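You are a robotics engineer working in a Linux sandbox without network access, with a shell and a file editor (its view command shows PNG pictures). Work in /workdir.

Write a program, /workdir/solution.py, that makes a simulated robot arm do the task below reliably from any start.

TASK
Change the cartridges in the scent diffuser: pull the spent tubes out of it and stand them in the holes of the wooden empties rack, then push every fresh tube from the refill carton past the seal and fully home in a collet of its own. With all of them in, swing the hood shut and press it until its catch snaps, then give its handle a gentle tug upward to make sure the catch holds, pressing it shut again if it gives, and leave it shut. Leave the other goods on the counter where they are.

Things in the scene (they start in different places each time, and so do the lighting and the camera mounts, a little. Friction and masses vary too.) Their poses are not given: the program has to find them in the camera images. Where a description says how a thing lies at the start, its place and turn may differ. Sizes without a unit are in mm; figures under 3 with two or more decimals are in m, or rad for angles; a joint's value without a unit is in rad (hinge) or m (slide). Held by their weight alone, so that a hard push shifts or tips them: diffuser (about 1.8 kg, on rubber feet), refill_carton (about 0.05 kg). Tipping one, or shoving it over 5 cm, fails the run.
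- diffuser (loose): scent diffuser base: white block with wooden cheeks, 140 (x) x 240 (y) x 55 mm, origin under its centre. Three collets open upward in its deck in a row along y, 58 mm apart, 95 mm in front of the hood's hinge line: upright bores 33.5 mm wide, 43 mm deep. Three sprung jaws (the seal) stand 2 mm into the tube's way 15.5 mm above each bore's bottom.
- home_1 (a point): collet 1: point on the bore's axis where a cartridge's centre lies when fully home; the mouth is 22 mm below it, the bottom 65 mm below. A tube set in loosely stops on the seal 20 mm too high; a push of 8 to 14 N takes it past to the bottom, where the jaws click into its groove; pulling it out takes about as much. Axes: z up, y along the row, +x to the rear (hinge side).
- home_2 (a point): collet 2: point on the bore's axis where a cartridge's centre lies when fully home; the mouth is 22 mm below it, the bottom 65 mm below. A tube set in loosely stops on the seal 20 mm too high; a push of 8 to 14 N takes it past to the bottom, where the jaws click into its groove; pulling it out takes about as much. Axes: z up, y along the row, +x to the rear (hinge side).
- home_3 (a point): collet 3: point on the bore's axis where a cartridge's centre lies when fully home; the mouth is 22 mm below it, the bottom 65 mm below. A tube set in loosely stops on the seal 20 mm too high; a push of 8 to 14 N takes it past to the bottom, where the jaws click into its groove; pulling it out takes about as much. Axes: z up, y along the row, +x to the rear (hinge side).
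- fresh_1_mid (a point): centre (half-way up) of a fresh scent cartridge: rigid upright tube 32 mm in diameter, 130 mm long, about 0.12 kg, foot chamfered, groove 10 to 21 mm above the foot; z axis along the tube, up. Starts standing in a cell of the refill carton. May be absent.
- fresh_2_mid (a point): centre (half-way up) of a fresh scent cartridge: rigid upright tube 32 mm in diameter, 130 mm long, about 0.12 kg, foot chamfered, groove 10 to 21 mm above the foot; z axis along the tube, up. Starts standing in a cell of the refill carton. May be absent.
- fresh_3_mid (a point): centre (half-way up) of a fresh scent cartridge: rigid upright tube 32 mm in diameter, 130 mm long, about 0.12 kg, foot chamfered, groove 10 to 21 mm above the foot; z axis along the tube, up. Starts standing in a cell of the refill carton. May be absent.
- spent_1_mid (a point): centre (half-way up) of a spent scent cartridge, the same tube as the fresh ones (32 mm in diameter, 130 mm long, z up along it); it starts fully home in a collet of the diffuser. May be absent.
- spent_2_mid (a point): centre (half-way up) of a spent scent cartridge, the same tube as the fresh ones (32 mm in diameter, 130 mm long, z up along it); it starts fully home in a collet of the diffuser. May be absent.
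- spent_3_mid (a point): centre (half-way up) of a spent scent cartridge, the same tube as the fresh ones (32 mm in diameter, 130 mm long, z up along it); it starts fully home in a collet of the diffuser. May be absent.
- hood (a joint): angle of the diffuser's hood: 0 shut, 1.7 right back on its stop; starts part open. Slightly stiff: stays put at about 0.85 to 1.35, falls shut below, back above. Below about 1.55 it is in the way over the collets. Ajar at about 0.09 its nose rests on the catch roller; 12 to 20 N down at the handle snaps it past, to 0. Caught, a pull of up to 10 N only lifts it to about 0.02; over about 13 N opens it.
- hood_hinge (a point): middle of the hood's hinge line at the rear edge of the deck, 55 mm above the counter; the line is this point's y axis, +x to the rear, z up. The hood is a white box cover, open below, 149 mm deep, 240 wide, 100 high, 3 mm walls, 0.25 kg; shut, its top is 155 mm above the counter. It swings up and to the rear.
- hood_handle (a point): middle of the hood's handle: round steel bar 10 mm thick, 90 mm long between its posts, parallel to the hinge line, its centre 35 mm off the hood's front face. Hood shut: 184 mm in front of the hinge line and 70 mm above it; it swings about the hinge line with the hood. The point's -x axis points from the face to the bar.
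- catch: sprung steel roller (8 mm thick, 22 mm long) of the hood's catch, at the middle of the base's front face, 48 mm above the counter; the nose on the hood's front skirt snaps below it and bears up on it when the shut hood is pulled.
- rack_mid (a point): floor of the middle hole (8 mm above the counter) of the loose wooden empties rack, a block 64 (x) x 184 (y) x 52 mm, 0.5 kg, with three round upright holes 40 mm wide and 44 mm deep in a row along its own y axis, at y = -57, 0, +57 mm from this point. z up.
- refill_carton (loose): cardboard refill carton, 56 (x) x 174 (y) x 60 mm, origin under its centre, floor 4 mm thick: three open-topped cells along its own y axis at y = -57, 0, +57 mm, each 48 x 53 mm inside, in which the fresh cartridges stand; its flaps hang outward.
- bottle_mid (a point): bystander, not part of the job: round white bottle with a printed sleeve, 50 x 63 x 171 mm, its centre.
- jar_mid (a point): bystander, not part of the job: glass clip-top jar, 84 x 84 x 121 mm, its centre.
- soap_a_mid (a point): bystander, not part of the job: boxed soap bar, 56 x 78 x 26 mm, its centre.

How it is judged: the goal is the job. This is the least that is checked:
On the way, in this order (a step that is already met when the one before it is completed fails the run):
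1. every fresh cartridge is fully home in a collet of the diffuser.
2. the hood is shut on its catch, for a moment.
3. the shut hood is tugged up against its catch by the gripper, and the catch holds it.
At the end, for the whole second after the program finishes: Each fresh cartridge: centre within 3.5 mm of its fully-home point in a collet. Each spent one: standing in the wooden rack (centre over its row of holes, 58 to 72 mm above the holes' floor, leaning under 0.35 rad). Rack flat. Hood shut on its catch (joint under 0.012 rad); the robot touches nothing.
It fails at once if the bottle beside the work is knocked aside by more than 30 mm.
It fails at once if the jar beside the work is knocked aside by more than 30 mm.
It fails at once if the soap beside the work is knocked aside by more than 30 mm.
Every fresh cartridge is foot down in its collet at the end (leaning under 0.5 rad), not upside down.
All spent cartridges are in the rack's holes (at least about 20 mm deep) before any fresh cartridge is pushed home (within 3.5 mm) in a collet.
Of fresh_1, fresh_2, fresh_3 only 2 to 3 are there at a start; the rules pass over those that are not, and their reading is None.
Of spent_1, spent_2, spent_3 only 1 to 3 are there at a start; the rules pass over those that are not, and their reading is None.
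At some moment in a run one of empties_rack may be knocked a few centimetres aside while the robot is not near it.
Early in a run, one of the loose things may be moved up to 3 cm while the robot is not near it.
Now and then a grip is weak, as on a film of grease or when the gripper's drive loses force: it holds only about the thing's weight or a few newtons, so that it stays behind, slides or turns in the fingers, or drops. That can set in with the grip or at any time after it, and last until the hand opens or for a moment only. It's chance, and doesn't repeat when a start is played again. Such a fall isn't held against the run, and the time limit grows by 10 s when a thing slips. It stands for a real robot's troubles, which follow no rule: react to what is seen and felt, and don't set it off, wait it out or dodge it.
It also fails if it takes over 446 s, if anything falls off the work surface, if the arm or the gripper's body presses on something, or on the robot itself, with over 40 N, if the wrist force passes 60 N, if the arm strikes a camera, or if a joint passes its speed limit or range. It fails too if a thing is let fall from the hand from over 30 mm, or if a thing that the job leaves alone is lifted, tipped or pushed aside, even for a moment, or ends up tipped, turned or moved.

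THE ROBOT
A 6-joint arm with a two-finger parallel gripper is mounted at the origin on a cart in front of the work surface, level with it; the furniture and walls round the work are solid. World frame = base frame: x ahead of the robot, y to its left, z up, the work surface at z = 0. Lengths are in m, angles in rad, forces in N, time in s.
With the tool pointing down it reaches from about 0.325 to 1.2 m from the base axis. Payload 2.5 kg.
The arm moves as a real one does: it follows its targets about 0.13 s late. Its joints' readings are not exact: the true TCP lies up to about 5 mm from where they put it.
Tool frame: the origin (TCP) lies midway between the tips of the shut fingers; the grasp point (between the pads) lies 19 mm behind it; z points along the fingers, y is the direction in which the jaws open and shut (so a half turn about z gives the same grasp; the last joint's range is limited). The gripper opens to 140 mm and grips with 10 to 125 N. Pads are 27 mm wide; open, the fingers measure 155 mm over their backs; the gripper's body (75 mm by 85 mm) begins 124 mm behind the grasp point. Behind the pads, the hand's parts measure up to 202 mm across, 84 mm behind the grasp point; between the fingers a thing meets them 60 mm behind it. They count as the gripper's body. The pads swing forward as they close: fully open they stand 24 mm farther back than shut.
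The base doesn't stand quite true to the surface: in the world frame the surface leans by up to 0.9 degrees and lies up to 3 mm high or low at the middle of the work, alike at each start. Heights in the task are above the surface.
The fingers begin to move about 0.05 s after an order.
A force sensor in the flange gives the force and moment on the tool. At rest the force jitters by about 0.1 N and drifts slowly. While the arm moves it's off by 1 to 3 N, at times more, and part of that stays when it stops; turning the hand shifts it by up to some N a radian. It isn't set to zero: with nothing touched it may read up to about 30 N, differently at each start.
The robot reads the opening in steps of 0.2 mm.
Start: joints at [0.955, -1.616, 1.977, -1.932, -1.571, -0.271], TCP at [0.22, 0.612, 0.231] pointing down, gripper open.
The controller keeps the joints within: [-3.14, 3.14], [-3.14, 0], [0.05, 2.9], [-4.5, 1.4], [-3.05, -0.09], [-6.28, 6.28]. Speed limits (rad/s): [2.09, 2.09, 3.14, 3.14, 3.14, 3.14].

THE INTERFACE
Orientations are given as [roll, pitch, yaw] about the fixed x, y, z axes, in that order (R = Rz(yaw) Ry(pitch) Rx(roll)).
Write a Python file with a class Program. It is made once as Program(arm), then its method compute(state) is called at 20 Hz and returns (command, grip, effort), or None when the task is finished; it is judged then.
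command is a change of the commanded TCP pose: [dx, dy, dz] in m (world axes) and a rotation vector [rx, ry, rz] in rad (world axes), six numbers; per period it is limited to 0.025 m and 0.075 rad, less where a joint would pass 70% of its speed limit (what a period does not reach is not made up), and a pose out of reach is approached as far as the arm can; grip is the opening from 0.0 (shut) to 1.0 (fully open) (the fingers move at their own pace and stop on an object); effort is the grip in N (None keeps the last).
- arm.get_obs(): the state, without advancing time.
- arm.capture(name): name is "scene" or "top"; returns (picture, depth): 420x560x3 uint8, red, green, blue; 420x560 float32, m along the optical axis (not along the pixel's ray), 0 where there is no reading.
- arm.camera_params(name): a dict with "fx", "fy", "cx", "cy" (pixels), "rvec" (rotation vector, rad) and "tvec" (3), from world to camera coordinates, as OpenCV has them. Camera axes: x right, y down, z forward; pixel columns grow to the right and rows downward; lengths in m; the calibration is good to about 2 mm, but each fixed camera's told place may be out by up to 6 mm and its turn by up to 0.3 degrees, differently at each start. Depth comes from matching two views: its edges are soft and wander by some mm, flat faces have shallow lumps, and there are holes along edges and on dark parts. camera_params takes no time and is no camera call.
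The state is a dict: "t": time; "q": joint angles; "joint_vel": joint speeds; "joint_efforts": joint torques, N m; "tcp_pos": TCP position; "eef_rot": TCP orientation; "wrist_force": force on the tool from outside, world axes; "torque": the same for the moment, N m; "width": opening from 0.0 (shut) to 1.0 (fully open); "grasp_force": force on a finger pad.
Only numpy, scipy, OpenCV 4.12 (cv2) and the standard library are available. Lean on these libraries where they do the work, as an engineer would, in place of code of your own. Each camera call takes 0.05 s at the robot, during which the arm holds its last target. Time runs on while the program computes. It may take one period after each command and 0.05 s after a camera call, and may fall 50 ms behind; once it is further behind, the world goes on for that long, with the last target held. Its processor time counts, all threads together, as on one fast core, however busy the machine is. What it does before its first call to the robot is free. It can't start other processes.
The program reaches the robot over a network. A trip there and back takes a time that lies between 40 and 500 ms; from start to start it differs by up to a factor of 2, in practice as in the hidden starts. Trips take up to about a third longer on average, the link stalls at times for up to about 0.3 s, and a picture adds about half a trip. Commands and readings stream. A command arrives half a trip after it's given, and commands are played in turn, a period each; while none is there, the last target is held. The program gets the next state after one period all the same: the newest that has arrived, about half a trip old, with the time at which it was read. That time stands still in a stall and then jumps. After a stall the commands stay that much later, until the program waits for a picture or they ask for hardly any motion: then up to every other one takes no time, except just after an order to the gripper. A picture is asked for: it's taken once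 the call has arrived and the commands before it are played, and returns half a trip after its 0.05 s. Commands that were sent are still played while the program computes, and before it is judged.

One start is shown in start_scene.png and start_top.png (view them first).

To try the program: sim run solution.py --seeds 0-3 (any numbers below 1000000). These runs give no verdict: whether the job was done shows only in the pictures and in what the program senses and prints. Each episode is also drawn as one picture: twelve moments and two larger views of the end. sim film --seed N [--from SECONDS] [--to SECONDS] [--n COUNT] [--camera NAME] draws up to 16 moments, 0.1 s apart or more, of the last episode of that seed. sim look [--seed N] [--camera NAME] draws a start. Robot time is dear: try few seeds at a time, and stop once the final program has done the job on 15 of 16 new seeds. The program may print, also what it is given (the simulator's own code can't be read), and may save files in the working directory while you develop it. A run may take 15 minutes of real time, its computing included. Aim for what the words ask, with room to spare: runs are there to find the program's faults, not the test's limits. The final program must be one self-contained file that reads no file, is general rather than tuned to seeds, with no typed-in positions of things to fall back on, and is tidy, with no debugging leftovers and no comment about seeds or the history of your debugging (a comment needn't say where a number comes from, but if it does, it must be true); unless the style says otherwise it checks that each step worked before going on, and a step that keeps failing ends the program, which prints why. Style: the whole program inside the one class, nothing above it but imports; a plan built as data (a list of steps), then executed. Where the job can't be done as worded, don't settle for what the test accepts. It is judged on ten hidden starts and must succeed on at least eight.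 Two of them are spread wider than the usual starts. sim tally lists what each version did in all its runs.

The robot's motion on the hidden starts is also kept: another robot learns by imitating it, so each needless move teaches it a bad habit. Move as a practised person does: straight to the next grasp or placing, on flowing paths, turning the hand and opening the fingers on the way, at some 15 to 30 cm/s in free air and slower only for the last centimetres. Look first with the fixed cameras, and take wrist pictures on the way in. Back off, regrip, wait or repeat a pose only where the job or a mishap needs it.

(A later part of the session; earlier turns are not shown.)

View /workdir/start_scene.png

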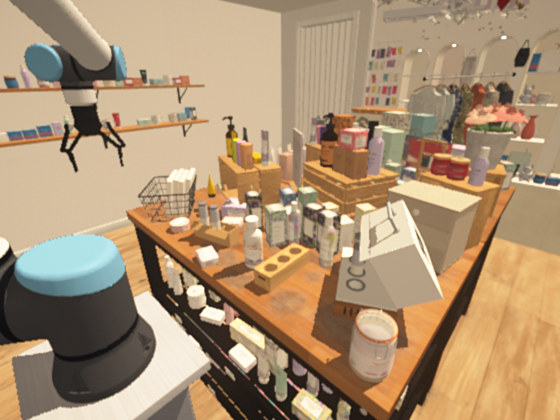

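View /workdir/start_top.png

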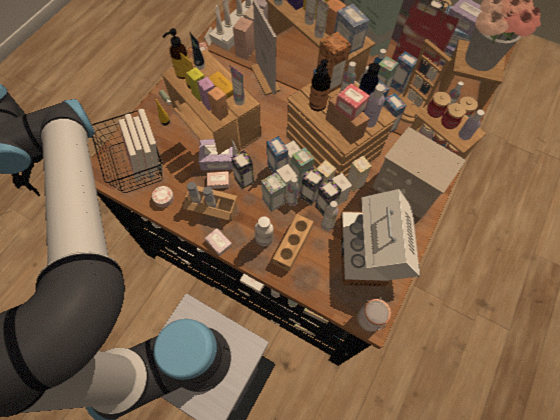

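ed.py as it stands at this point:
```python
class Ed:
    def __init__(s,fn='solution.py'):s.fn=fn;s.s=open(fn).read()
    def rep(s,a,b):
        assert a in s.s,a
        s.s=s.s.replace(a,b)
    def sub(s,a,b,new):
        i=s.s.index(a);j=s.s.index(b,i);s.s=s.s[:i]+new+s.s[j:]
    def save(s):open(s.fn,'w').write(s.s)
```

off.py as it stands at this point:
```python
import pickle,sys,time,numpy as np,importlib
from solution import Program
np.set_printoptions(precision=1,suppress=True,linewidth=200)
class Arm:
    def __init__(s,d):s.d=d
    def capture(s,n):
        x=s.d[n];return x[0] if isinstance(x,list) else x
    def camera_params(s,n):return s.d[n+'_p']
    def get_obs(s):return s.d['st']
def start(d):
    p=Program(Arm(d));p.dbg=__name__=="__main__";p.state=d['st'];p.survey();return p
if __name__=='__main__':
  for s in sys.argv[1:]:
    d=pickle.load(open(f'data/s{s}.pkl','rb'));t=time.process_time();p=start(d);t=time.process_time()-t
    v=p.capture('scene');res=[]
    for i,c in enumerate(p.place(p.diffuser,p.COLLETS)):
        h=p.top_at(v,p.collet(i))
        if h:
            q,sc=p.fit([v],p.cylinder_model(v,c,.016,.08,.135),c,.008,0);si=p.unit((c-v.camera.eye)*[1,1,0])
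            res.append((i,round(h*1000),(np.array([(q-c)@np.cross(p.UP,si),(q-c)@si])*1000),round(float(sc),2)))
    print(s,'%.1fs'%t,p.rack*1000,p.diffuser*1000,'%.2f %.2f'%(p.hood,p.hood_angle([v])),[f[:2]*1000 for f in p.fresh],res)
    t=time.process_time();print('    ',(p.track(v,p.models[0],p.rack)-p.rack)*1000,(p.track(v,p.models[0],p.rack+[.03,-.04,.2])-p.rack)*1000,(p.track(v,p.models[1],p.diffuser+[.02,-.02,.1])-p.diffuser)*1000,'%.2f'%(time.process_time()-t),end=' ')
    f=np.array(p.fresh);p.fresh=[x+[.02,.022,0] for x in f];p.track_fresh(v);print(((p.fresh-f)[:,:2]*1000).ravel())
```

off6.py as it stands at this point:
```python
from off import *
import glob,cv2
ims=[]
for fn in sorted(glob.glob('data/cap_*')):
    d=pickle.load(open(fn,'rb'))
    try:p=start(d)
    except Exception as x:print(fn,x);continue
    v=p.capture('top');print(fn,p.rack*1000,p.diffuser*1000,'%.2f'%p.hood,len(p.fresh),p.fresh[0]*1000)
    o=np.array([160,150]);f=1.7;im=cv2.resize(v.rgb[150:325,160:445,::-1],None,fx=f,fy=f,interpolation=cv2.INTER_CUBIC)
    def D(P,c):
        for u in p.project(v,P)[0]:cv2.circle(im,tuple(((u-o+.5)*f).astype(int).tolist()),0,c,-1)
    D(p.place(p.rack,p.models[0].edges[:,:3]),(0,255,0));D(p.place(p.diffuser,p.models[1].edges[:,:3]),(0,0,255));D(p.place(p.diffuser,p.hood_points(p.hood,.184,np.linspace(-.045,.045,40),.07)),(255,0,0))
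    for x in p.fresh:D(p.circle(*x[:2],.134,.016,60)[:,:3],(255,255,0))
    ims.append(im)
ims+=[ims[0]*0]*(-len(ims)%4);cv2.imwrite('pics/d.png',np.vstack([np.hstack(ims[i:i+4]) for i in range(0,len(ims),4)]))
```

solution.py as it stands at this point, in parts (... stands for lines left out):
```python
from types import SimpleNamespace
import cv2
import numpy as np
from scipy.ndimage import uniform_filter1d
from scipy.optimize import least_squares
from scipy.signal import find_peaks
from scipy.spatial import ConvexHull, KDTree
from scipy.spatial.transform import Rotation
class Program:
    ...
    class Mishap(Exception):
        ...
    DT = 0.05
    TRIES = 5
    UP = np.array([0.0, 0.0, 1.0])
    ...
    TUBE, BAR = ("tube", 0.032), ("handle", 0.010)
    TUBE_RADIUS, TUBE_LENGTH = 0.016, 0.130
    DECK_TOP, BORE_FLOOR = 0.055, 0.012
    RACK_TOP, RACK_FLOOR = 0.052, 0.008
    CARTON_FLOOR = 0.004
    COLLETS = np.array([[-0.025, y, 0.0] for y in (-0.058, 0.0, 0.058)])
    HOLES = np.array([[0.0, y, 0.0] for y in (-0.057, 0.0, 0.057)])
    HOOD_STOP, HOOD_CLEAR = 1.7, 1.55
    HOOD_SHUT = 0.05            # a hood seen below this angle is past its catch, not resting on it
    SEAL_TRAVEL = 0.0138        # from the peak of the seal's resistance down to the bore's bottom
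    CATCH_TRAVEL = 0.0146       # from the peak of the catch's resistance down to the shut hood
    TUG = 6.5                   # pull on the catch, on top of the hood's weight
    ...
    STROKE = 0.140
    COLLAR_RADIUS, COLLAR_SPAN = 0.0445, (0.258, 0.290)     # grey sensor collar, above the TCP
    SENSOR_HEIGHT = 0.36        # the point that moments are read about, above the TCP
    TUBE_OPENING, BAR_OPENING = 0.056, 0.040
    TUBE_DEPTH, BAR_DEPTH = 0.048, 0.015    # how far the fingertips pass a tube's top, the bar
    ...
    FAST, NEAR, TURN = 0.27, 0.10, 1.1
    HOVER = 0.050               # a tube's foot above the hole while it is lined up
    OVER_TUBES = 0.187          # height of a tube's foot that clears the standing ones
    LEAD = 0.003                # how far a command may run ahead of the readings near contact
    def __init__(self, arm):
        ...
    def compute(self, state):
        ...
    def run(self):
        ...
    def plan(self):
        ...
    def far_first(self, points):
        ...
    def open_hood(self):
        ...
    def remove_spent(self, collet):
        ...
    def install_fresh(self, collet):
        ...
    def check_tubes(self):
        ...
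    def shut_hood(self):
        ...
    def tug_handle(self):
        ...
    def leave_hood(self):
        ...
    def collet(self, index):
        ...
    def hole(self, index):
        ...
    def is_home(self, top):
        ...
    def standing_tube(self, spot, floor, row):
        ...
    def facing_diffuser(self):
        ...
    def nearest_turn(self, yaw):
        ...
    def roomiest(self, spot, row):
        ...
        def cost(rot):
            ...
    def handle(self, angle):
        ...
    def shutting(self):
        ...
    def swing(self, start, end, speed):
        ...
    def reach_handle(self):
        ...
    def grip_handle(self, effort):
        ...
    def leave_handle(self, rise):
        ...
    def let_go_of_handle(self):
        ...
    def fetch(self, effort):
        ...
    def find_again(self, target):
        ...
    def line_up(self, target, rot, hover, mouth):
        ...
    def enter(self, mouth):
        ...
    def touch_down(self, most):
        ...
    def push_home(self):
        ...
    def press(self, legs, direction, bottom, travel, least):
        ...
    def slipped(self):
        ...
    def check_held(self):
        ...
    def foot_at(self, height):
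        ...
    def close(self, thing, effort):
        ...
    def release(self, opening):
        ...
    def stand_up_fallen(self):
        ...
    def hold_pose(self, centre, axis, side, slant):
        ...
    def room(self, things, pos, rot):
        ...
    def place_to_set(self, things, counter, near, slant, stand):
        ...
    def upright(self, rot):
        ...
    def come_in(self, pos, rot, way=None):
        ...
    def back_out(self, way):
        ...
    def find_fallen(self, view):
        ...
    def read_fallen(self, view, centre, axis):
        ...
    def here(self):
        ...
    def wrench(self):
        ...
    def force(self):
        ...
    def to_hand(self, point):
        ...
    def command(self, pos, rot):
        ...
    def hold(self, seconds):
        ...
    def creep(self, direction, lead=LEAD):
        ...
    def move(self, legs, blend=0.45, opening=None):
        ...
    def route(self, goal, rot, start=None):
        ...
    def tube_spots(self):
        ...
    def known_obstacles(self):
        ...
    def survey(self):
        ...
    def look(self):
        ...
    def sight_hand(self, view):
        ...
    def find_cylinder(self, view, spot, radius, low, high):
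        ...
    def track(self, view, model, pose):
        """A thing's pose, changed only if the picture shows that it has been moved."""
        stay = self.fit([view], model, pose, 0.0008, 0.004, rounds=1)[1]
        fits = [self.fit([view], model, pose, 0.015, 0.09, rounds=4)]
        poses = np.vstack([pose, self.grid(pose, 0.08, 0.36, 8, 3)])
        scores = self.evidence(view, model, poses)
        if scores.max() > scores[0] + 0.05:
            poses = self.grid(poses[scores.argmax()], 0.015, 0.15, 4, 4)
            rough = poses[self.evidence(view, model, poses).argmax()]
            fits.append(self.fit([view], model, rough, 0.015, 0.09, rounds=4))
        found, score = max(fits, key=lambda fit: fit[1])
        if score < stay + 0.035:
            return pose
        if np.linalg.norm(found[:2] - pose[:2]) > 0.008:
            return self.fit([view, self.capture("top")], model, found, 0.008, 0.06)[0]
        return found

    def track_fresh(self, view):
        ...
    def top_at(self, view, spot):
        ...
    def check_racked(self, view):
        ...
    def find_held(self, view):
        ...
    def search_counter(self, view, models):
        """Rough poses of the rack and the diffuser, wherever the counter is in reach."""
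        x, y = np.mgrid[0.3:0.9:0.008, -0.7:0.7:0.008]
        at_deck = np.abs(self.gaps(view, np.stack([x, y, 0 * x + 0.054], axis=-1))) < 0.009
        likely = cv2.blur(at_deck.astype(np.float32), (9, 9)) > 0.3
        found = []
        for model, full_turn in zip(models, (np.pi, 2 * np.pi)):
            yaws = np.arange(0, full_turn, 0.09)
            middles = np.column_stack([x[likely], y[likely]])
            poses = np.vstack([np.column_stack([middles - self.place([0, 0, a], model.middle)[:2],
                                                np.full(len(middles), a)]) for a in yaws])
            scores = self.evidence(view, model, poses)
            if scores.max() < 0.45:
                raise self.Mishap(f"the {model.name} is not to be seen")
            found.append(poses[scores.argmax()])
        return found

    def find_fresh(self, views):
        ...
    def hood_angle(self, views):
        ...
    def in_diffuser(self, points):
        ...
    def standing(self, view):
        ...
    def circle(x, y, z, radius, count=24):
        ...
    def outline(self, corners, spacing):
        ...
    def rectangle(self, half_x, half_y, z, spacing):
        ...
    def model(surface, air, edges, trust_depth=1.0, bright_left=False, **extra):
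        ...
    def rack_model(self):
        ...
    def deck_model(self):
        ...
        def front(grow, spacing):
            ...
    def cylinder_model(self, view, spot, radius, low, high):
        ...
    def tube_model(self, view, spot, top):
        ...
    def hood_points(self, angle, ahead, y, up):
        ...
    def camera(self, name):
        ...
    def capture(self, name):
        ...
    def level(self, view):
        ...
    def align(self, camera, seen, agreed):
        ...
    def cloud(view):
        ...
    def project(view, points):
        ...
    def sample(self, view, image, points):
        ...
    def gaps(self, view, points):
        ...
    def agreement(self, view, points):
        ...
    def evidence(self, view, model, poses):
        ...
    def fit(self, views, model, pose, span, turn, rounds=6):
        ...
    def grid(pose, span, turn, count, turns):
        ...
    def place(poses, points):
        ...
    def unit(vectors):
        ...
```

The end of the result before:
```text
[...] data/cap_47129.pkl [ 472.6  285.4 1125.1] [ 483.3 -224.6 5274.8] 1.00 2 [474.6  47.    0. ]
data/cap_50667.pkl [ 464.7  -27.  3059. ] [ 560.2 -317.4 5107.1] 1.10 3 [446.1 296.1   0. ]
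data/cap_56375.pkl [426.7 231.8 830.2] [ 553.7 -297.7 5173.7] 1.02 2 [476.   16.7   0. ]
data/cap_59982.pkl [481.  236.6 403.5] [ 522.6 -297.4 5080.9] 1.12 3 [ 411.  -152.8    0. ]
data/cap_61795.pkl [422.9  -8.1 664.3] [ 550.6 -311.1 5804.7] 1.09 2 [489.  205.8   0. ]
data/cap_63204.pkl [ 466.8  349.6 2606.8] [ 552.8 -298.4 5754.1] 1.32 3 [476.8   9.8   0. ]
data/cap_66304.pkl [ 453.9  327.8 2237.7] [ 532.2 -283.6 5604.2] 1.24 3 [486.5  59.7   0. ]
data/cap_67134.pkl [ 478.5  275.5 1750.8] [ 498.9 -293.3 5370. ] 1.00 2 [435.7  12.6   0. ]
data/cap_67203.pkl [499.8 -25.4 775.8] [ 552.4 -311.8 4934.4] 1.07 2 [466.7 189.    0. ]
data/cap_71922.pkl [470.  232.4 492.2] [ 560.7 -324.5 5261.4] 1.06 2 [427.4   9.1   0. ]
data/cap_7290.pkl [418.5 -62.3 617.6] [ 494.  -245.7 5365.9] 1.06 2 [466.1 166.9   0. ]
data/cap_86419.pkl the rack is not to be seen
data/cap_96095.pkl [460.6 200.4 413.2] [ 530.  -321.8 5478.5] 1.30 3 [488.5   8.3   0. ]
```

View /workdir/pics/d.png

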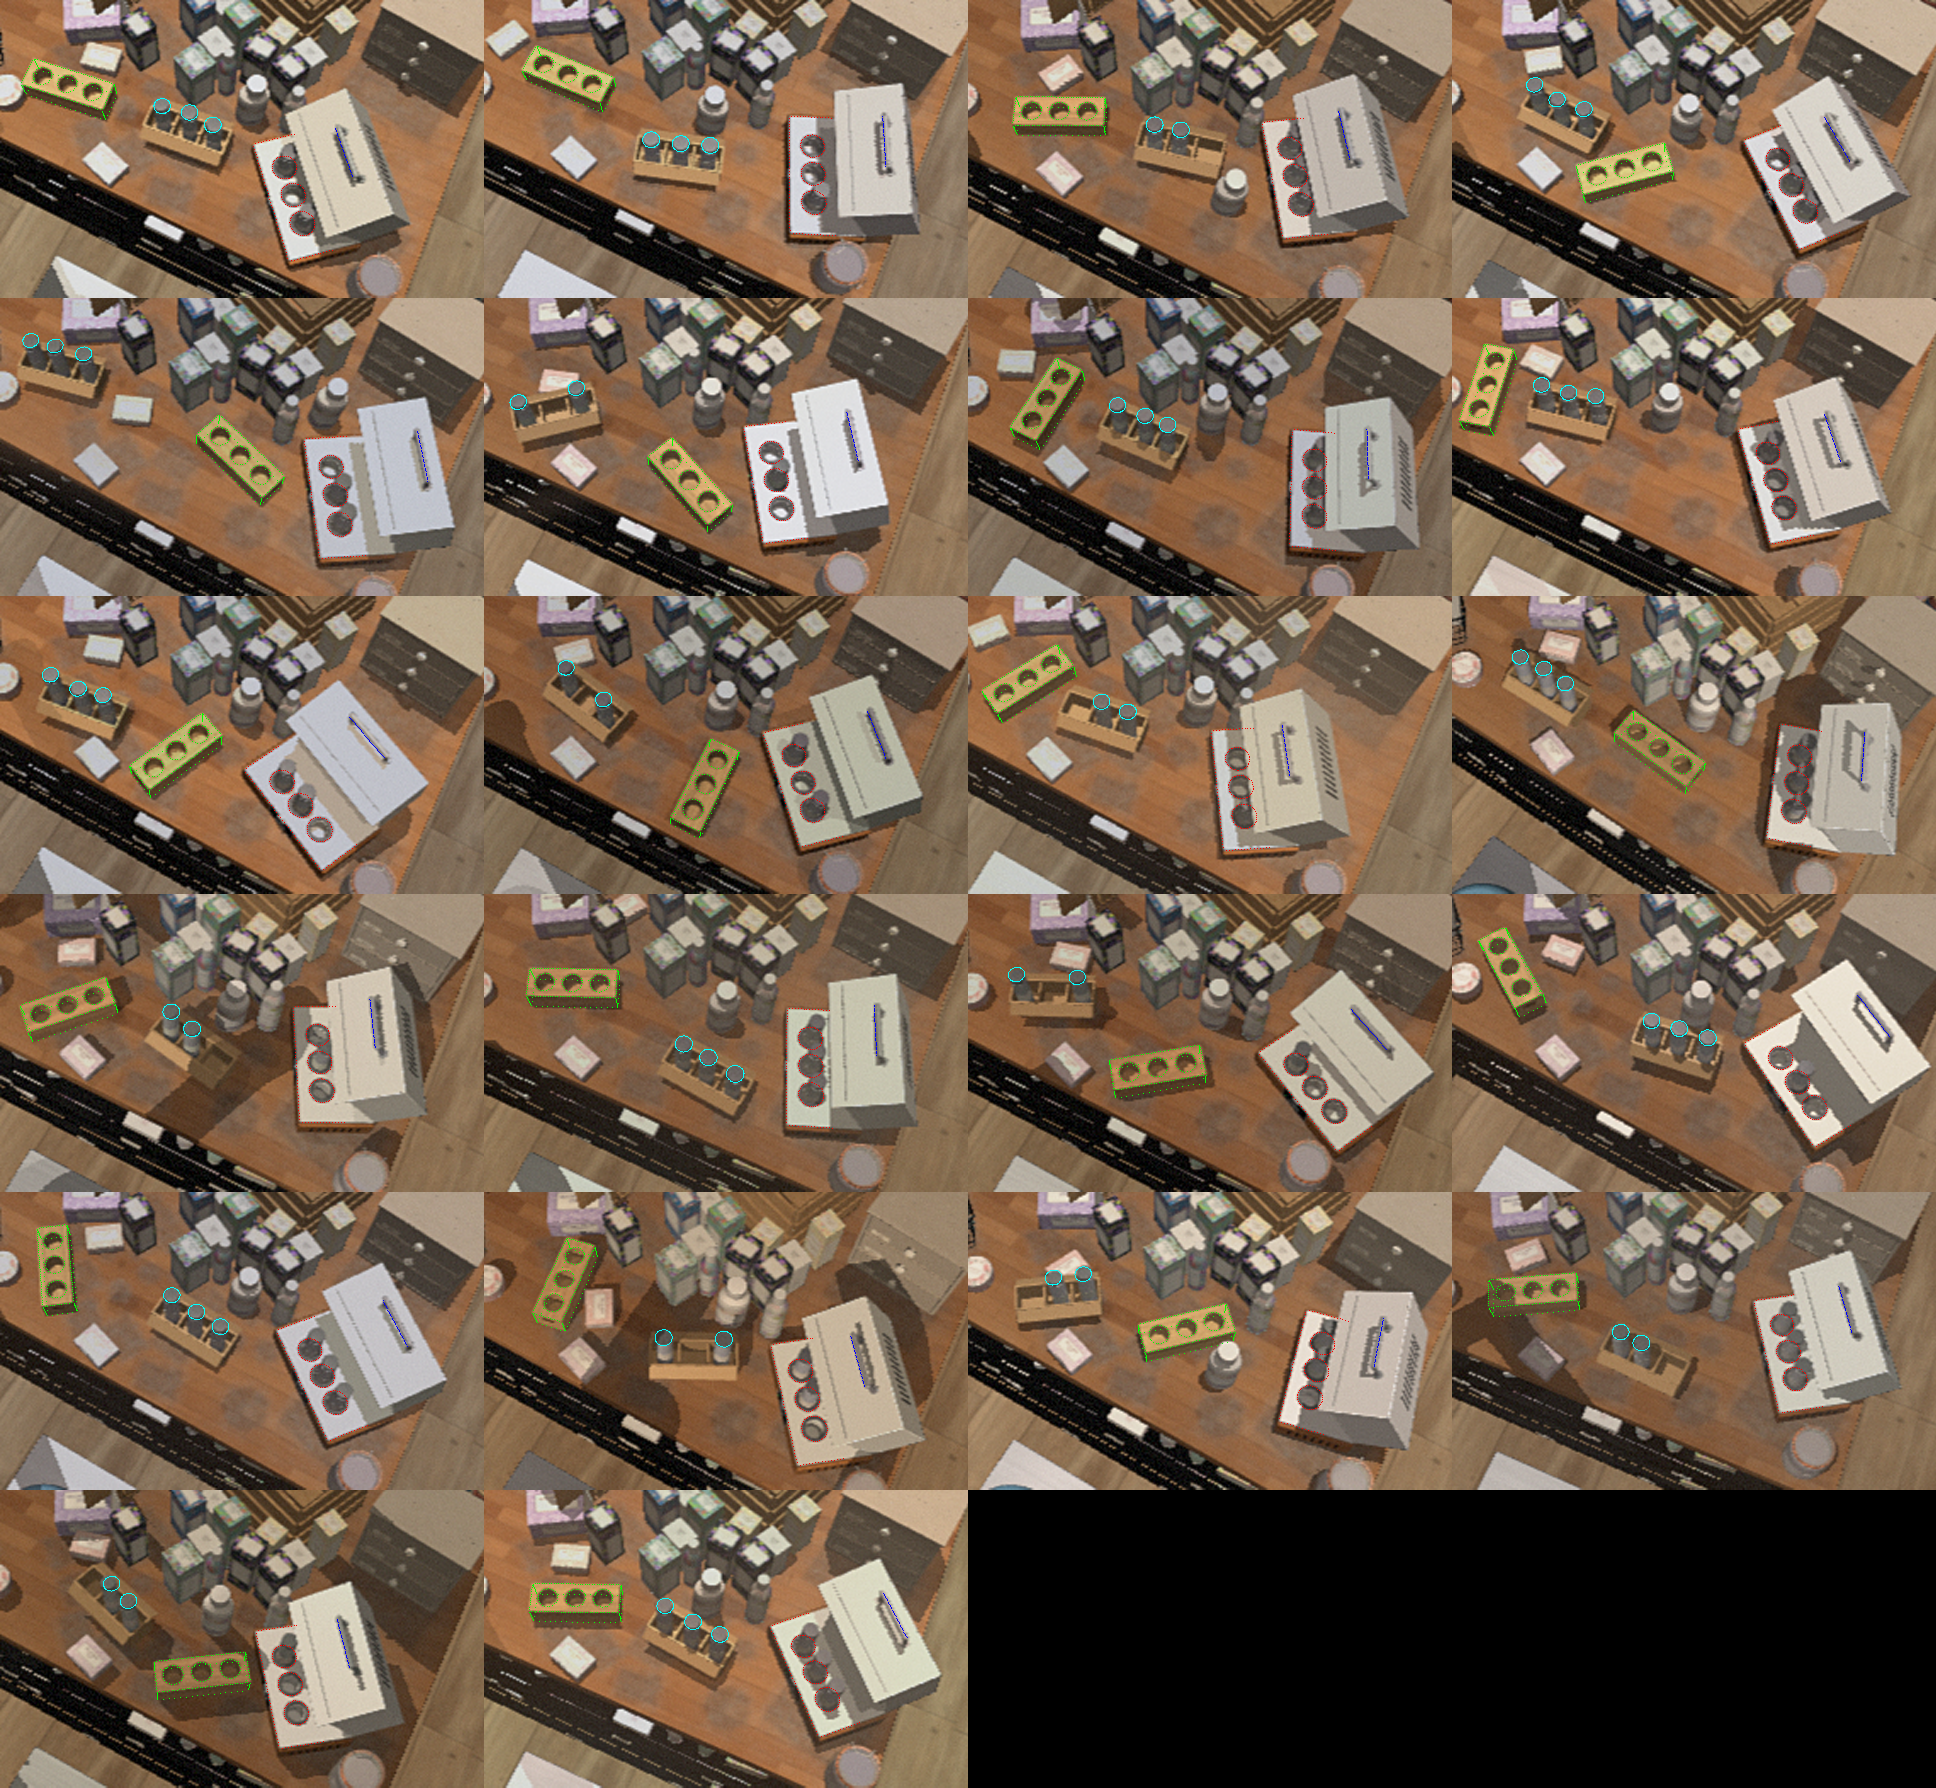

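```bash
cd /workdir; python3 - <<'E'
from ed import Ed
e=Ed()
e.sub("            if scores.max() < 0.45:\n                raise","        return found\n\n    def find_fresh",'''            fits = []
            for _ in range(3):
                pose = poses[scores.argmax()]
                scores[np.linalg.norm(poses[:, :2] - pose[:2], axis=1) < 0.03] = -1
                pose, score = self.fit([view], model, pose, 0.015, 0.09, rounds=3)
                fits.append((score + self.evidence(view, model, pose), pose))
            score, pose = max(fits, key=lambda fit: fit[0])
            if getattr(self,"dbg",0):print("   ",model.name,[round(float(f[0]),2) for f in fits],end="")
            if score < 0.6:
                raise self.Mishap(f"the {model.name} is not to be seen")
            found.append(pose)
''')
e.rep("> 0.3\n        found","> 0.2\n        found")
e.save()
E
sed -i 's/p.dbg=__name__=="__main__"/p.dbg=1/' off.py; sed -i "s#sorted(glob.glob('data/cap_\*'))#sorted(glob.glob('data/cap_*'))+glob.glob('data/s*.pkl')#" off6.py; python3 off6.py; sed -i '/getattr(self,"dbg"/d' solution.py
```

```text
    rack [1.16, 0.8, 0.81]    diffuser [1.38, 0.78, 0.77]data/cap_13318.pkl [ 516.1  412.7 2498.8] [ 557.4 -332.4 5169. ] 1.17 3 [496.8 -41.5   0. ]
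    rack [1.26, 0.91, 0.78]    diffuser [1.37, 0.81, 0.62]data/cap_19273.pkl [464.  311.2 131.9] [ 465.8 -225.3 5422.7] 1.06 3 [476.  89.   0.]
    rack [1.29, 0.87, 0.78]    diffuser [1.41, 0.68, 0.46]data/cap_22222.pkl [501.5 251.6  39.4] [ 533.8 -315.1 5120.2] 1.18 3 [460.9 -95.4   0. ]
    rack [1.33, 0.8, 0.78]    diffuser [1.19, 0.71, 0.7]data/cap_24659.pkl [458.9 218.7 469.9] [ 562.4 -284.3 5292.2] 0.99 2 [503.6 -33.    0. ]
    rack [1.31, 0.86, 0.8]    diffuser [1.45, 0.72, 0.76]data/cap_29960.pkl [421.7   2.8 746. ] [ 561.9 -320.8 5589.5] 0.97 3 [468.  227.2   0. ]
    rack [1.12, 0.77, 0.62]    diffuser [1.31, 0.7, 0.67]data/cap_31035.pkl [ 501.1  -93.5 2837.8] [ 530.  -314.3 5281.4] 1.30 3 [483.6 380.1   0. ]
    rack [1.23, 0.86, 0.74]    diffuser [1.42, 0.83, 0.79]data/cap_31901.pkl [ 410.2  -71.5 2698.8] [ 494.3 -247.1 5263.1] 1.28 2 [466.5 198.7   0. ]
    rack [1.19, 0.78, 0.74]    diffuser [1.0, 0.82, 0.93]data/cap_34466.pkl [ 456.2  262.8 1579.9] [ 549.2 -330.5 5114.6] 1.00 3 [489.3  -7.1   0. ]
    rack [1.13, 0.78, 0.76]    diffuser [1.49, 0.77, 0.81]data/cap_4253.pkl [ 444.8  344.4 1839.2] [ 535.7 -297.7 5381.5] 1.06 3 [461.5 208.    0. ]
    rack [1.21, 0.8, 0.81]    diffuser [1.45, 0.72, 0.63]data/cap_4349.pkl [ 429.8   21.2 1195.3] [ 472.1 -254.9 5837.2] 1.29 3 [418.9 298.9   0. ]
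    rack [1.25, 0.81, 0.91]    diffuser [1.34, 0.79, 0.67]data/cap_47083.pkl [ 416.4 -106.8 1615.7] [ 526.9 -293.7 5456.6] 1.23 2 [472.6 239.7   0. ]
    rack [1.18, 0.76, 0.73]    diffuser [1.14, 0.7, 0.44]data/cap_47129.pkl [ 473.1  285.6 1113.2] [ 483.4 -224.7 5274. ] 1.00 2 [474.1  47.9   0. ]
    rack [1.21, 0.78, 0.81]    diffuser [1.23, 0.82, 0.73]data/cap_50667.pkl [ 464.8  -27.1 3059.4] [ 560.3 -317.5 5106.6] 1.10 3 [443.6 294.5   0. ]
    rack [1.16, 0.76, 0.69]    diffuser [1.26, 0.72, 1.23]data/cap_56375.pkl [426.8 231.7 830.2] [ 553.7 -297.5 5176.3] 1.03 2 [474.7  16.6   0. ]
    rack [1.17, 0.74, 0.77]    diffuser [1.24, 0.72, 0.7]data/cap_59982.pkl [480.8 236.7 413.6] [ 522.7 -297.5 5080.5] 1.12 3 [ 411.1 -153.     0. ]
    rack [1.2, 0.79, 0.69]    diffuser [1.47, 0.4, 0.61]data/cap_61795.pkl [423.   -8.5 664.6] [ 550.6 -311.  5804.1] 1.09 2 [489.  206.4   0. ]
    rack [1.31, 0.79, 0.87]    diffuser [1.49, 0.78, 0.76]data/cap_63204.pkl [ 466.8  349.7 2605.6] [ 552.6 -298.5 5754.2] 1.32 3 [476.8   9.8   0. ]
    rack [1.17, 0.81, 0.71]    diffuser [1.39, 0.71, 0.57]data/cap_66304.pkl [ 453.9  327.9 2237.6] [ 532.5 -283.3 5601.7] 1.24 3 [486.3  59.7   0. ]
    rack [1.15, 0.84, 0.7]    diffuser [1.36, 0.7, 0.69]data/cap_67134.pkl [ 478.5  275.6 1754.7] [ 498.7 -293.5 5369.1] 1.00 2 [435.7  12.9   0. ]
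    rack [1.21, 0.81, 0.63]    diffuser [1.16, 0.74, 0.28]data/cap_67203.pkl [500.4 -24.7 781.6] [ 552.5 -311.7 4935.9] 1.06 2 [467.3 189.5   0. ]
    rack [1.12, 0.71, 0.72]    diffuser [1.32, 0.73, 0.73]data/cap_71922.pkl [469.9 232.4 492.1] [ 560.6 -324.4 5262.2] 1.05 2 [427.3   9.2   0. ]
    rack [1.24, 0.93, 0.62]    diffuser [1.35, 0.38, 0.83]data/cap_7290.pkl [418.3 -62.1 618.3] [ 494.  -245.7 5365.6] 1.06 2 [465.3 166.4   0. ]
    rack [1.16, 0.89, 0.78]    diffuser [1.37, 0.8, 0.87]data/cap_86419.pkl [ 446.6  305.2 2520.9] [ 522.2 -298.2 5110.5] 1.22 3 [ 464.2 -104.2    0. ]
    rack [1.24, 0.77, 0.76]    diffuser [1.37, 0.71, 0.72]data/cap_96095.pkl [460.5 200.5 412.9] [ 530.1 -321.8 5478. ] 1.30 3 [488.7   8.    0. ]
    rack [1.2, 0.89, 0.73]    diffuser [1.38, 0.8, 0.67]data/s5.pkl [ 438.5  327.5 1702.9] [ 489.1 -229.6 5206.1] 1.27 3 [500.3 -57.7   0. ]
    rack [1.13, 0.62, 0.78]    diffuser [1.18, 0.75, 0.71]data/s6.pkl [ 439.1  -60.2 2518.9] [ 501.9 -248.6 5298.7] 1.03 2 [510.1 122.4   0. ]
    rack [1.16, 0.69, 0.75]    diffuser [1.33, 0.71, 0.48]data/s7.pkl [ 451.4  230.6 1037.1] [ 546.9 -331.5 5360. ] 1.06 3 [499.4   6.3   0. ]
    rack [1.17, 0.81, 0.74]    diffuser [1.49, 0.71, 0.49]data/s10.pkl [ 429.8  -30.3 2667.6] [ 517.2 -275.9 5842.2] 1.25 3 [447.6 310.3   0. ]
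    rack [1.22, 0.85, 0.76]    diffuser [1.22, 0.68, 0.6]data/s9.pkl [ 464.1   14.3 2835.7] [ 559.8 -283.4 5064.1] 1.06 2 [445.4 332.6   0. ]
    rack [1.08, 0.76, 0.55]    diffuser [1.3, 0.5, 0.42]data/s8.pkl [ 422.4   58.3 1853.8] [ 477.2 -237.4 5522.7] 1.02 2 [458.  221.4   0. ]
    rack [1.25, 0.92, 0.76]    diffuser [1.33, 0.47, 0.66]data/s3.pkl [ 440.4   55.7 2552.4] [ 481.5 -259.8 5396.2] 1.01 3 [445.3 325.    0. ]
    rack [1.21, 0.81, 0.74]    diffuser [1.13, 0.74, 0.5]data/s1.pkl [490.7 236.5 308. ] [ 568.9 -278.2 5083.1] 0.99 2 [551.4 -41.4   0. ]
    rack [1.17, 0.73, 0.74]    diffuser [1.1, 0.79, 0.85]data/s11.pkl [ 413.3  -37.2 2990.3] [ 549.7 -313.4 4793.7] 1.05 2 [494.2 161.9   0. ]
    rack [1.15, 0.77, 0.67]    diffuser [1.38, 0.82, 0.78]data/s0.pkl [ 462.     3.5 1189.9] [ 558.9 -332.5 5040.8] 1.25 3 [440.4 246.    0. ]
    rack [1.25, 0.78, 0.73]    diffuser [1.36, 0.71, 0.6]data/s4.pkl [ 445.    10.  3061.7] [ 513.2 -269.4 5638.7] 1.14 2 [449.7 241.4   0. ]
    rack [1.2, 0.83, 0.75]    diffuser [1.26, 0.72, 0.56]data/s2.pkl [459.2 269.5 787.1] [ 566.7 -351.7 4883.2] 1.19 3 [464.6  13.9   0. ]
```

```bash
cd /workdir && wc -l solution.py && cat -n solution.py | sed -n 1,420p
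```

```bash
cd /workdir && cat -n solution.py | sed -n 420,800p
```

```bash
cd /workdir && cat -n solution.py | sed -n '800,$p'
```

```bash
cd /workdir && cat dev.py; echo ------; cat drop.py; echo -----; cat ed.py; sim tally
```

```text
1121 solution.py
     1	from types import SimpleNamespace
     2	
     3	import cv2
     4	import numpy as np
     5	from scipy.ndimage import uniform_filter1d
     6	from scipy.optimize import least_squares
     7	from scipy.signal import find_peaks
     8	from scipy.spatial import ConvexHull, KDTree
     9	from scipy.spatial.transform import Rotation
    10	
    11	
    12	class Program:
    13	    """Changes the cartridges of the scent diffuser, shuts its hood and tests the catch.
    14	
    15	    Positions are in the counter frame: the robot's frame levelled so that the counter is z = 0.
    16	    A thing's pose is (x, y, yaw). Motions are generators that yield one command per period.
    17	    """
    18	
    19	    class Mishap(Exception):
    20	        """A step did not work; the message says why."""
    21	
    22	    DT = 0.05
    23	    TRIES = 5
    24	    UP = np.array([0.0, 0.0, 1.0])
    25	
    26	    # The things
    27	    TUBE, BAR = ("tube", 0.032), ("handle", 0.010)
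    28	    TUBE_RADIUS, TUBE_LENGTH = 0.016, 0.130
    29	    DECK_TOP, BORE_FLOOR = 0.055, 0.012
    30	    RACK_TOP, RACK_FLOOR = 0.052, 0.008
    31	    CARTON_FLOOR = 0.004
    32	    COLLETS = np.array([[-0.025, y, 0.0] for y in (-0.058, 0.0, 0.058)])
    33	    HOLES = np.array([[0.0, y, 0.0] for y in (-0.057, 0.0, 0.057)])
    34	    HOOD_STOP, HOOD_CLEAR = 1.7, 1.55
    35	    HOOD_SHUT = 0.05            # a hood seen below this angle is past its catch, not resting on it
    36	    SEAL_TRAVEL = 0.0138        # from the peak of the seal's resistance down to the bore's bottom
    37	    CATCH_TRAVEL = 0.0146       # from the peak of the catch's resistance down to the shut hood
    38	    TUG = 6.5                   # pull on the catch, on top of the hood's weight
    39	
    40	    # The hand
    41	    STROKE = 0.140
    42	    COLLAR_RADIUS, COLLAR_SPAN = 0.0445, (0.258, 0.290)     # grey sensor collar, above the TCP
    43	    SENSOR_HEIGHT = 0.36        # the point that moments are read about, above the TCP
    44	    TUBE_OPENING, BAR_OPENING = 0.056, 0.040
    45	    TUBE_DEPTH, BAR_DEPTH = 0.048, 0.015    # how far the fingertips pass a tube's top, the bar
    46	
    47	    # The motion
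    48	    FAST, NEAR, TURN = 0.27, 0.10, 1.1
    49	    HOVER = 0.050               # a tube's foot above the hole while it is lined up
    50	    OVER_TUBES = 0.187          # height of a tube's foot that clears the standing ones
    51	    LEAD = 0.003                # how far a command may run ahead of the readings near contact
    52	
    53	    def __init__(self, arm):
    54	        self.arm = arm
    55	        self.opening, self.effort = self.STROKE, 10.0
    56	        self.held = None        # (name, thickness) of what is gripped
    57	        self.reach = None       # from the TCP down to the foot of the held tube
    58	        self.sightings = []     # (where the hand was seen, its readings' offset from that)
    59	        self.trace = []         # (TCP height, force) as read in every period
    60	        self.tube = None        # the tube being moved: where it last stood, and whether that is sure
    61	        self.script = self.run()
    62	
    63	    def compute(self, state):
    64	        self.state = state
    65	        command = next(self.script, None)
    66	        return None if command is None else (command, self.opening / self.STROKE, self.effort)
    67	
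    68	    # ------------------------------------------------------------------ plan
    69	
    70	    def run(self):
    71	        try:
    72	            self.survey()
    73	        except self.Mishap as why:
    74	            print(f"stopped before moving: {why}")
    75	            return
    76	        plan = self.plan()
    77	        failures = [0] * len(plan)
    78	        index = 0
    79	        while index < len(plan):
    80	            step, arguments, fall_back = plan[index]
    81	            try:
    82	                yield from step(*arguments)
    83	                index += 1
    84	            except self.Mishap as why:
    85	                failures[index] += 1
    86	                print(f"{self.state['t']:.1f} s, {step.__name__}: {why}")
    87	                if failures[index] == self.TRIES:
    88	                    print(f"stopped: {step.__name__} keeps failing")
    89	                    return
    90	                index -= fall_back
    91	        print("done: cartridges changed, hood shut, catch tested")
    92	
    93	    def plan(self):
    94	        """The job as (step, arguments, how many steps to go back if it fails)."""
    95	        collets = self.far_first(self.place(self.diffuser, self.COLLETS))
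    96	        return [(self.open_hood, (), 0),
    97	                *[(self.remove_spent, (collet,), 0) for collet in collets[::-1]],
    98	                *[(self.install_fresh, (collet,), 0) for collet in collets[:len(self.fresh)]],
    99	                (self.check_tubes, (), 0),
   100	                (self.shut_hood, (), 0),
   101	                (self.tug_handle, (), 1),
   102	                (self.leave_hood, (), 2)]
   103	
   104	    def far_first(self, points):
   105	        """The order of filling a row in which no tube hides the next hole from the scene camera."""
   106	        return list(np.argsort(-np.linalg.norm(points - self.cameras["scene"].eye, axis=1)))
   107	
   108	    # ----------------------------------------------------------------- steps
   109	
   110	    def open_hood(self):
   111	        yield from self.let_go_of_handle()
   112	        if self.hood < self.HOOD_CLEAR + 0.05:
   113	            yield from self.reach_handle()
   114	            yield from self.grip_handle(10.0)
   115	            yield from self.move(self.swing(self.hood, self.HOOD_STOP - 0.06, 0.15))
   116	            yield from self.leave_handle(0.045)
   117	        view = yield from self.look()
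   118	        if self.hood < self.HOOD_CLEAR:
   119	            raise self.Mishap(f"the hood is only {self.hood:.2f} rad open")
   120	        self.spent = {i for i in range(3) if self.top_at(view, self.collet(i)) is not None}
   121	        if not self.spent:
   122	            raise self.Mishap("no spent tube is to be seen")
   123	
   124	    def remove_spent(self, collet):
   125	        if collet not in self.spent:
   126	            return
   127	        hole = next(i for i in self.far_first(self.place(self.rack, self.HOLES))
   128	                    if i not in self.racked)
   129	        if self.tube is None:
   130	            self.tube = self.standing_tube(self.collet(collet), self.BORE_FLOOR, None)
   131	        elif self.reach is None:
   132	            yield from self.find_again(lambda: self.hole(hole))
   133	        if np.linalg.norm(self.tube.spot - self.hole(hole)) > 0.02:
   134	            yield from self.fetch(14.0)
   135	            rot = self.roomiest(self.hole(hole), self.rack[2] + np.pi / 2)
   136	            # If the rack has been knocked, a tube in it may stand right below.
   137	            hover = self.OVER_TUBES if self.racked else self.RACK_TOP + self.HOVER
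   138	            yield from self.line_up(lambda: self.hole(hole), rot, hover, self.RACK_TOP)
   139	            yield from self.enter(self.RACK_TOP)
   140	            yield from self.move([(self.foot_at(self.RACK_FLOOR + 0.005), self.rot, 0.05)], 0.25)
   141	            slid = self.reach - (self.TUBE_LENGTH - self.TUBE_DEPTH)
   142	            if slid > 0.001:
   143	                yield from self.touch_down(slid)
   144	            yield from self.release(self.TUBE_OPENING)
   145	        self.tube = None
   146	        self.spent.remove(collet)
   147	        self.racked.add(hole)
   148	
   149	    def install_fresh(self, collet):
   150	        if self.tube is None:
   151	            nearest = np.argmin([np.linalg.norm(spot - self.pos) for spot in self.fresh])
   152	            self.tube = self.standing_tube(self.fresh.pop(nearest), self.CARTON_FLOOR, self.row)
   153	        elif self.reach is None:
   154	            yield from self.find_again(lambda: self.collet(collet))
   155	        if np.linalg.norm(self.tube.spot - self.collet(collet)) > 0.02:
   156	            yield from self.fetch(10.0)
   157	            view = yield from self.line_up(lambda: self.collet(collet), self.facing_diffuser(),
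   158	                                           self.DECK_TOP + self.HOVER, self.DECK_TOP)
   159	            if not self.loaded:
   160	                self.check_racked(view)
   161	            yield from self.enter(self.DECK_TOP)
   162	            yield from self.push_home()
   163	        elif not self.is_home(self.tube.top):
   164	            yield from self.fetch(10.0)
   165	            yield from self.push_home()
   166	        self.tube = None
   167	        self.loaded.add(collet)
   168	
   169	    def check_tubes(self):
   170	        """Seen from above the handle, every fresh tube must stand at its full depth."""
   171	        view = yield from self.reach_handle()
   172	        for collet in sorted(self.loaded):
   173	            top = self.top_at(view, self.collet(collet))
   174	            if top is None:
   175	                raise self.Mishap(f"no tube is to be seen in collet {collet + 1}")
   176	            if not self.is_home(top):
   177	                self.tube = self.standing_tube(self.collet(collet), top - self.TUBE_LENGTH, None)
   178	                yield from self.fetch(10.0)
   179	                yield from self.push_home()
   180	                raise self.Mishap(f"the tube in collet {collet + 1} stood too high")
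   181	
   182	    def shut_hood(self):
   183	        yield from self.let_go_of_handle()
   184	        if np.linalg.norm(self.handle(self.hood) + 0.05 * self.UP - self.pos) > 0.02:
   185	            yield from self.reach_handle()
   186	        yield from self.grip_handle(15.0)
   187	        start, self.hood = self.hood, 0.0
   188	        if start < self.HOOD_SHUT:
   189	            return
   190	        if start > 0.16:
   191	            yield from self.move(self.swing(start, 0.16, 0.18) + self.swing(0.16, 0.11, 0.04))
   192	        snapped = yield from self.press(self.swing(min(start, 0.11), 0.045, 0.015), self.shutting(),
   193	                                        self.handle(0.0)[2], self.CATCH_TRAVEL, 7.0)
   194	        if not snapped:
   195	            raise self.Mishap("the catch was not felt to snap")
   196	
   197	    def tug_handle(self):
   198	        """Takes up the catch's play, pulls on it for a moment, and sets the hood back down."""
   199	        up, shut = -self.shutting(), self.pos
   200	        yield from self.move([(shut + 0.0012 * up, self.rot, 0.004)], 0.15)
   201	        yield from self.hold(self.lag + 0.1)
   202	        zero, held_for, read_at = self.force() @ up, 0.0, None
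   203	        for _ in range(round(12 / self.DT)):
   204	            pull = zero - self.force() @ up
   205	            held_for = held_for + self.DT if pull > 0.8 * self.TUG else 0.0
   206	            if held_for > 0.4 or (self.pos - shut) @ up > 0.009:
   207	                break
   208	            speed = (self.TUG - pull) / (7000 * self.lag) if self.state["t"] != read_at else 0.0
   209	            read_at = self.state["t"]
   210	            yield self.command(self.pos + speed * self.DT * up, self.rot)
   211	        if held_for <= 0.4:
   212	            raise self.Mishap("the hood or the grip gave under the tug")
   213	        yield from self.move([(shut + 0.0005 * up, self.rot, 0.01)], 0.15)
   214	
   215	    def leave_hood(self):
   216	        yield from self.leave_handle(0.08)
   217	        yield from self.look()
   218	        if self.hood > self.HOOD_SHUT:
   219	            raise self.Mishap(f"the hood stands {self.hood:.2f} rad open")
   220	
   221	    # ---------------------------------------------------------------- skills
   222	
   223	    def collet(self, index):
   224	        return self.place(self.diffuser, self.COLLETS[index])
   225	
   226	    def hole(self, index):
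   227	        return self.place(self.rack, self.HOLES[index])
   228	
   229	    def is_home(self, top):
   230	        return top < self.BORE_FLOOR + self.TUBE_LENGTH + 0.008
   231	
   232	    def standing_tube(self, spot, floor, row):
   233	        """A tube to be gripped; `row` is the direction of its neighbours, None in the diffuser."""
   234	        return SimpleNamespace(spot=spot, top=floor + self.TUBE_LENGTH, row=row, grips=0)
   235	
   236	    def facing_diffuser(self):
   237	        """Hand pointing down with its jaws across the collets' row and the handle."""
   238	        return self.nearest_turn(self.diffuser[2] + np.pi / 2)
   239	
   240	    def nearest_turn(self, yaw):
   241	        now = self.rot.as_euler("xyz")[2]
   242	        yaw = now + (yaw - now + np.pi / 2) % np.pi - np.pi / 2
   243	        return Rotation.from_euler("xyz", [np.pi, 0.0, yaw])
   244	
   245	    def roomiest(self, spot, row):
   246	        """Hand turn at a tube in a row: jaws roughly across the row, clear of tall neighbours."""
   247	        near = self.obstacles - spot
   248	        distance = np.hypot(near[:, 0], near[:, 1])
   249	        near = near[(distance > 0.030) & (distance < 0.12) & (near[:, 2] > 0.08)]
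   250	        half_width = np.where(near[:, 2] > 0.14, 0.066, 0.038)
   251	
   252	        def cost(rot):
   253	            x, y, _ = np.abs(rot.inv().apply(near)).T if len(near) else np.zeros((3, 0))
   254	            room = np.maximum(x - 0.018, y - half_width)
   255	            room = np.sort(np.r_[room, [0.02] * 5])[4]
   256	            return (rot * self.facing_diffuser().inv()).magnitude() - 150 * min(room, 0.02)
   257	
   258	        return min((self.nearest_turn(row + a) for a in np.linspace(-0.6, 0.6, 13)), key=cost)
   259	
   260	    def handle(self, angle):
   261	        """TCP position that holds the handle at a hood angle."""
   262	        bar = self.place(self.diffuser, self.hood_points(angle, 0.184, 0.0, 0.070))[0]
   263	        return self.to_hand(bar) - self.BAR_DEPTH * self.UP
   264	
   265	    def shutting(self):
   266	        """The direction in which the handle moves as the hood shuts."""
   267	        return self.unit(self.handle(0.0) - self.handle(0.06))
   268	
   269	    def swing(self, start, end, speed):
   270	        return [(self.handle(a), self.rot, speed) for a in np.linspace(start, end, 25)[1:]]
   271	
   272	    def reach_handle(self):
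   273	        yield from self.move(self.route(self.handle(self.hood) + 0.05 * self.UP, self.facing_diffuser()),
   274	                             opening=self.BAR_OPENING)
   275	        return (yield from self.look())
   276	
   277	    def grip_handle(self, effort):
   278	        goal, rot = self.handle(self.hood), self.facing_diffuser()
   279	        yield from self.move([(goal + 0.04 * self.UP, rot, 0.15), (goal, rot, self.NEAR)], 0.25)
   280	        yield from self.close(self.BAR, effort)
   281	
   282	    def leave_handle(self, rise):
   283	        yield from self.release(self.BAR_OPENING)
   284	        yield from self.move([(self.pos + rise * self.UP, self.rot, 0.18)], 0.35)
   285	
   286	    def let_go_of_handle(self):
   287	        """After a failed try with the fingers still shut: frees them and finds the hood again."""
   288	        if self.opening == 0:
   289	            yield from self.leave_handle(0.05)
   290	            yield from self.look()
   291	
   292	    def fetch(self, effort):
   293	        """Grips the standing tube from above, unless it is in the hand already."""
   294	        if self.reach is not None:
   295	            return
   296	        tube = self.tube
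   297	        rot = self.facing_diffuser() if tube.row is None else self.roomiest(tube.spot, tube.row)
   298	        goal = self.to_hand(tube.spot) + (tube.top - self.TUBE_DEPTH) * self.UP
   299	        above = goal + (self.TUBE_DEPTH + 0.010) * self.UP
   300	        yield from self.move(self.route(above, rot) + [(goal, rot, self.NEAR)], opening=self.TUBE_OPENING)
   301	        yield from self.close(self.TUBE, effort + 4.0 * tube.grips)
   302	        tube.grips += 1
   303	        self.reach = self.TUBE_LENGTH - self.TUBE_DEPTH
   304	
   305	    def find_again(self, target):
   306	        """After the tube got away: it stands where it was going or where it was taken, or it fell."""
   307	        for _ in range(4):
   308	            self.opening = self.TUBE_OPENING
   309	            yield from self.move([(np.r_[self.pos[:2], max(self.pos[2], 0.23)], self.rot, 0.2)])
   310	            view = yield from self.look()
   311	            top = self.top_at(view, target())
   312	            if top is not None:
   313	                self.tube = self.standing_tube(target(), top - self.TUBE_LENGTH, None)
   314	                return
   315	            tube = self.tube
   316	            if tube.row is not None:
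   317	                model = self.tube_model(view, tube.spot, tube.top)
   318	                tube.spot = self.fit([view], model, tube.spot, 0.018, 0)[0]
   319	            top = self.top_at(view, tube.spot)
   320	            if top is not None:
   321	                tube.top = top if top > tube.top + 0.008 else tube.top
   322	                return
   323	            yield from self.stand_up_fallen()
   324	        raise self.Mishap("the fallen tube would not stand")
   325	
   326	    def line_up(self, target, rot, hover, mouth):
   327	        """Carries the held tube over a hole, and brings its foot to just above the mouth."""
   328	        for _ in range(2):
   329	            spot = target()
   330	            above = self.to_hand(spot) + (hover + self.reach) * self.UP
   331	            loosened = self.pos + 0.012 * self.UP
   332	            yield from self.move([(loosened, self.rot, 0.05)] + self.route(above, rot, loosened))
   333	            view = yield from self.look()
   334	            self.check_held()
   335	            if np.linalg.norm(target() - spot) < 0.04:
   336	                break
   337	        foot = self.find_held(view)
   338	        goal = self.foot_at(mouth + 0.003) + (target() - foot) * [1, 1, 0]
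   339	        lined_up = np.r_[goal[:2], self.pos[2] - 0.015]
   340	        yield from self.move([(lined_up, rot, 0.15), (goal + 0.02 * self.UP, rot, 0.15), (goal, rot, 0.07)], 0.25)
   341	        return view
   342	
   343	    def enter(self, mouth):
   344	        """Feels the held tube's foot into the hole, stepping away from wherever it meets the rim."""
   345	        touches = 0
   346	        while self.here()[2] - self.reach > mouth - 0.004:
   347	            self.check_held()
   348	            if self.force()[2] < 7.0:
   349	                yield self.creep(-self.UP)
   350	                continue
   351	            yield from self.hold(self.lag)
   352	            force, moment = np.split(self.wrench() - self.tare, 2)
   353	            if force[2] < 5.0:
   354	                continue
   355	            touches += 1
   356	            rim = self.here()[2] + 0.0005
   357	            clear = np.r_[self.pos[:2], rim + 0.0015]
   358	            if touches > 4:
   359	                yield from self.move([(clear, self.rot, 0.03)], 0.1)
   360	                raise self.Mishap("the tube does not go into the hole")
   361	            # The moment places the contact on the foot; the higher it came, the larger the miss.
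   362	            lever = self.SENSOR_HEIGHT + self.reach
   363	            away = self.unit(np.array([moment[1] + lever * force[0], lever * force[1] - moment[0], 0]))
   364	            miss = np.clip(rim - self.reach - mouth + 0.005, 0.002, 0.004)
   365	            yield from self.move([(clear, self.rot, 0.04), (clear + miss * away, self.rot, 0.02)], 0.1)
   366	            yield from self.hold(self.lag)
   367	
   368	    def touch_down(self, most):
   369	        """Lowers the held tube, by `most` at most, until it rests on something."""
   370	        lowest = self.pos[2] - most
   371	        while self.force()[2] < 3.0 and self.pos[2] > lowest:
   372	            self.check_held()
   373	            yield self.creep(-self.UP, self.LEAD / 2)
   374	        yield from self.move([(np.r_[self.pos[:2], self.here()[2]], self.rot, 0.02)], 0.1)
   375	
   376	    def push_home(self):
   377	        home = self.foot_at(self.BORE_FLOOR)
   378	        legs = [(np.minimum(home + 0.020 * self.UP, self.pos), self.rot, 0.035),
   379	                (home + 0.007 * self.UP, self.rot, 0.014)]
   380	        clicked = yield from self.press(legs, -self.UP, home[2], self.SEAL_TRAVEL, 3.5)
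   381	        yield from self.release(self.TUBE_OPENING)
   382	        if not clicked:
   383	            raise self.Mishap("the tube was not felt to pass the seal")
   384	
   385	    def press(self, legs, direction, bottom, travel, least):
   386	        """Presses past a detent and stops `travel` below its peak force, short of a hard blow.
   387	
   388	        `legs` lead to a little above `bottom`, the expected end. Returns whether it was felt.
   389	        """
   390	        first = len(self.trace)
   391	        yield from self.move(legs, 0.25)
   392	        while self.here()[2] > bottom - 0.006:
   393	            trace = np.array(self.trace[first:])
   394	            trace = trace[trace[:, 0] < bottom + travel + 0.010]
   395	            push = -trace[:, 1:] @ direction
   396	            peaks, about = find_peaks(push, height=least, prominence=0.55 * least)
   397	            if len(peaks):
   398	                left = self.pos[2] - trace[peaks[about["prominences"].argmax()], 0] + travel
   399	                yield from self.move([(self.pos - left / direction[2] * direction, self.rot, 0.014)], 0.15)
   400	                return True
   401	            self.check_held()
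   402	            if -self.force() @ direction > 28:
   403	                break
   404	            yield self.creep(direction)
   405	        return False
   406	
   407	    def slipped(self):
   408	        return self.held is not None and self.state["width"] * self.STROKE < 0.6 * self.held[1]
   409	
   410	    def check_held(self):
   411	        if self.slipped():
   412	            name = self.held[0]
   413	            self.held = self.reach = None
   414	            raise self.Mishap(f"the {name} slipped out of the fingers")
   415	
   416	    def foot_at(self, height):
   417	        return np.r_[self.pos[:2], height + self.reach]
   418	
   419	    def close(self, thing, effort):
   420	        yield from self.hold(0.1)
```

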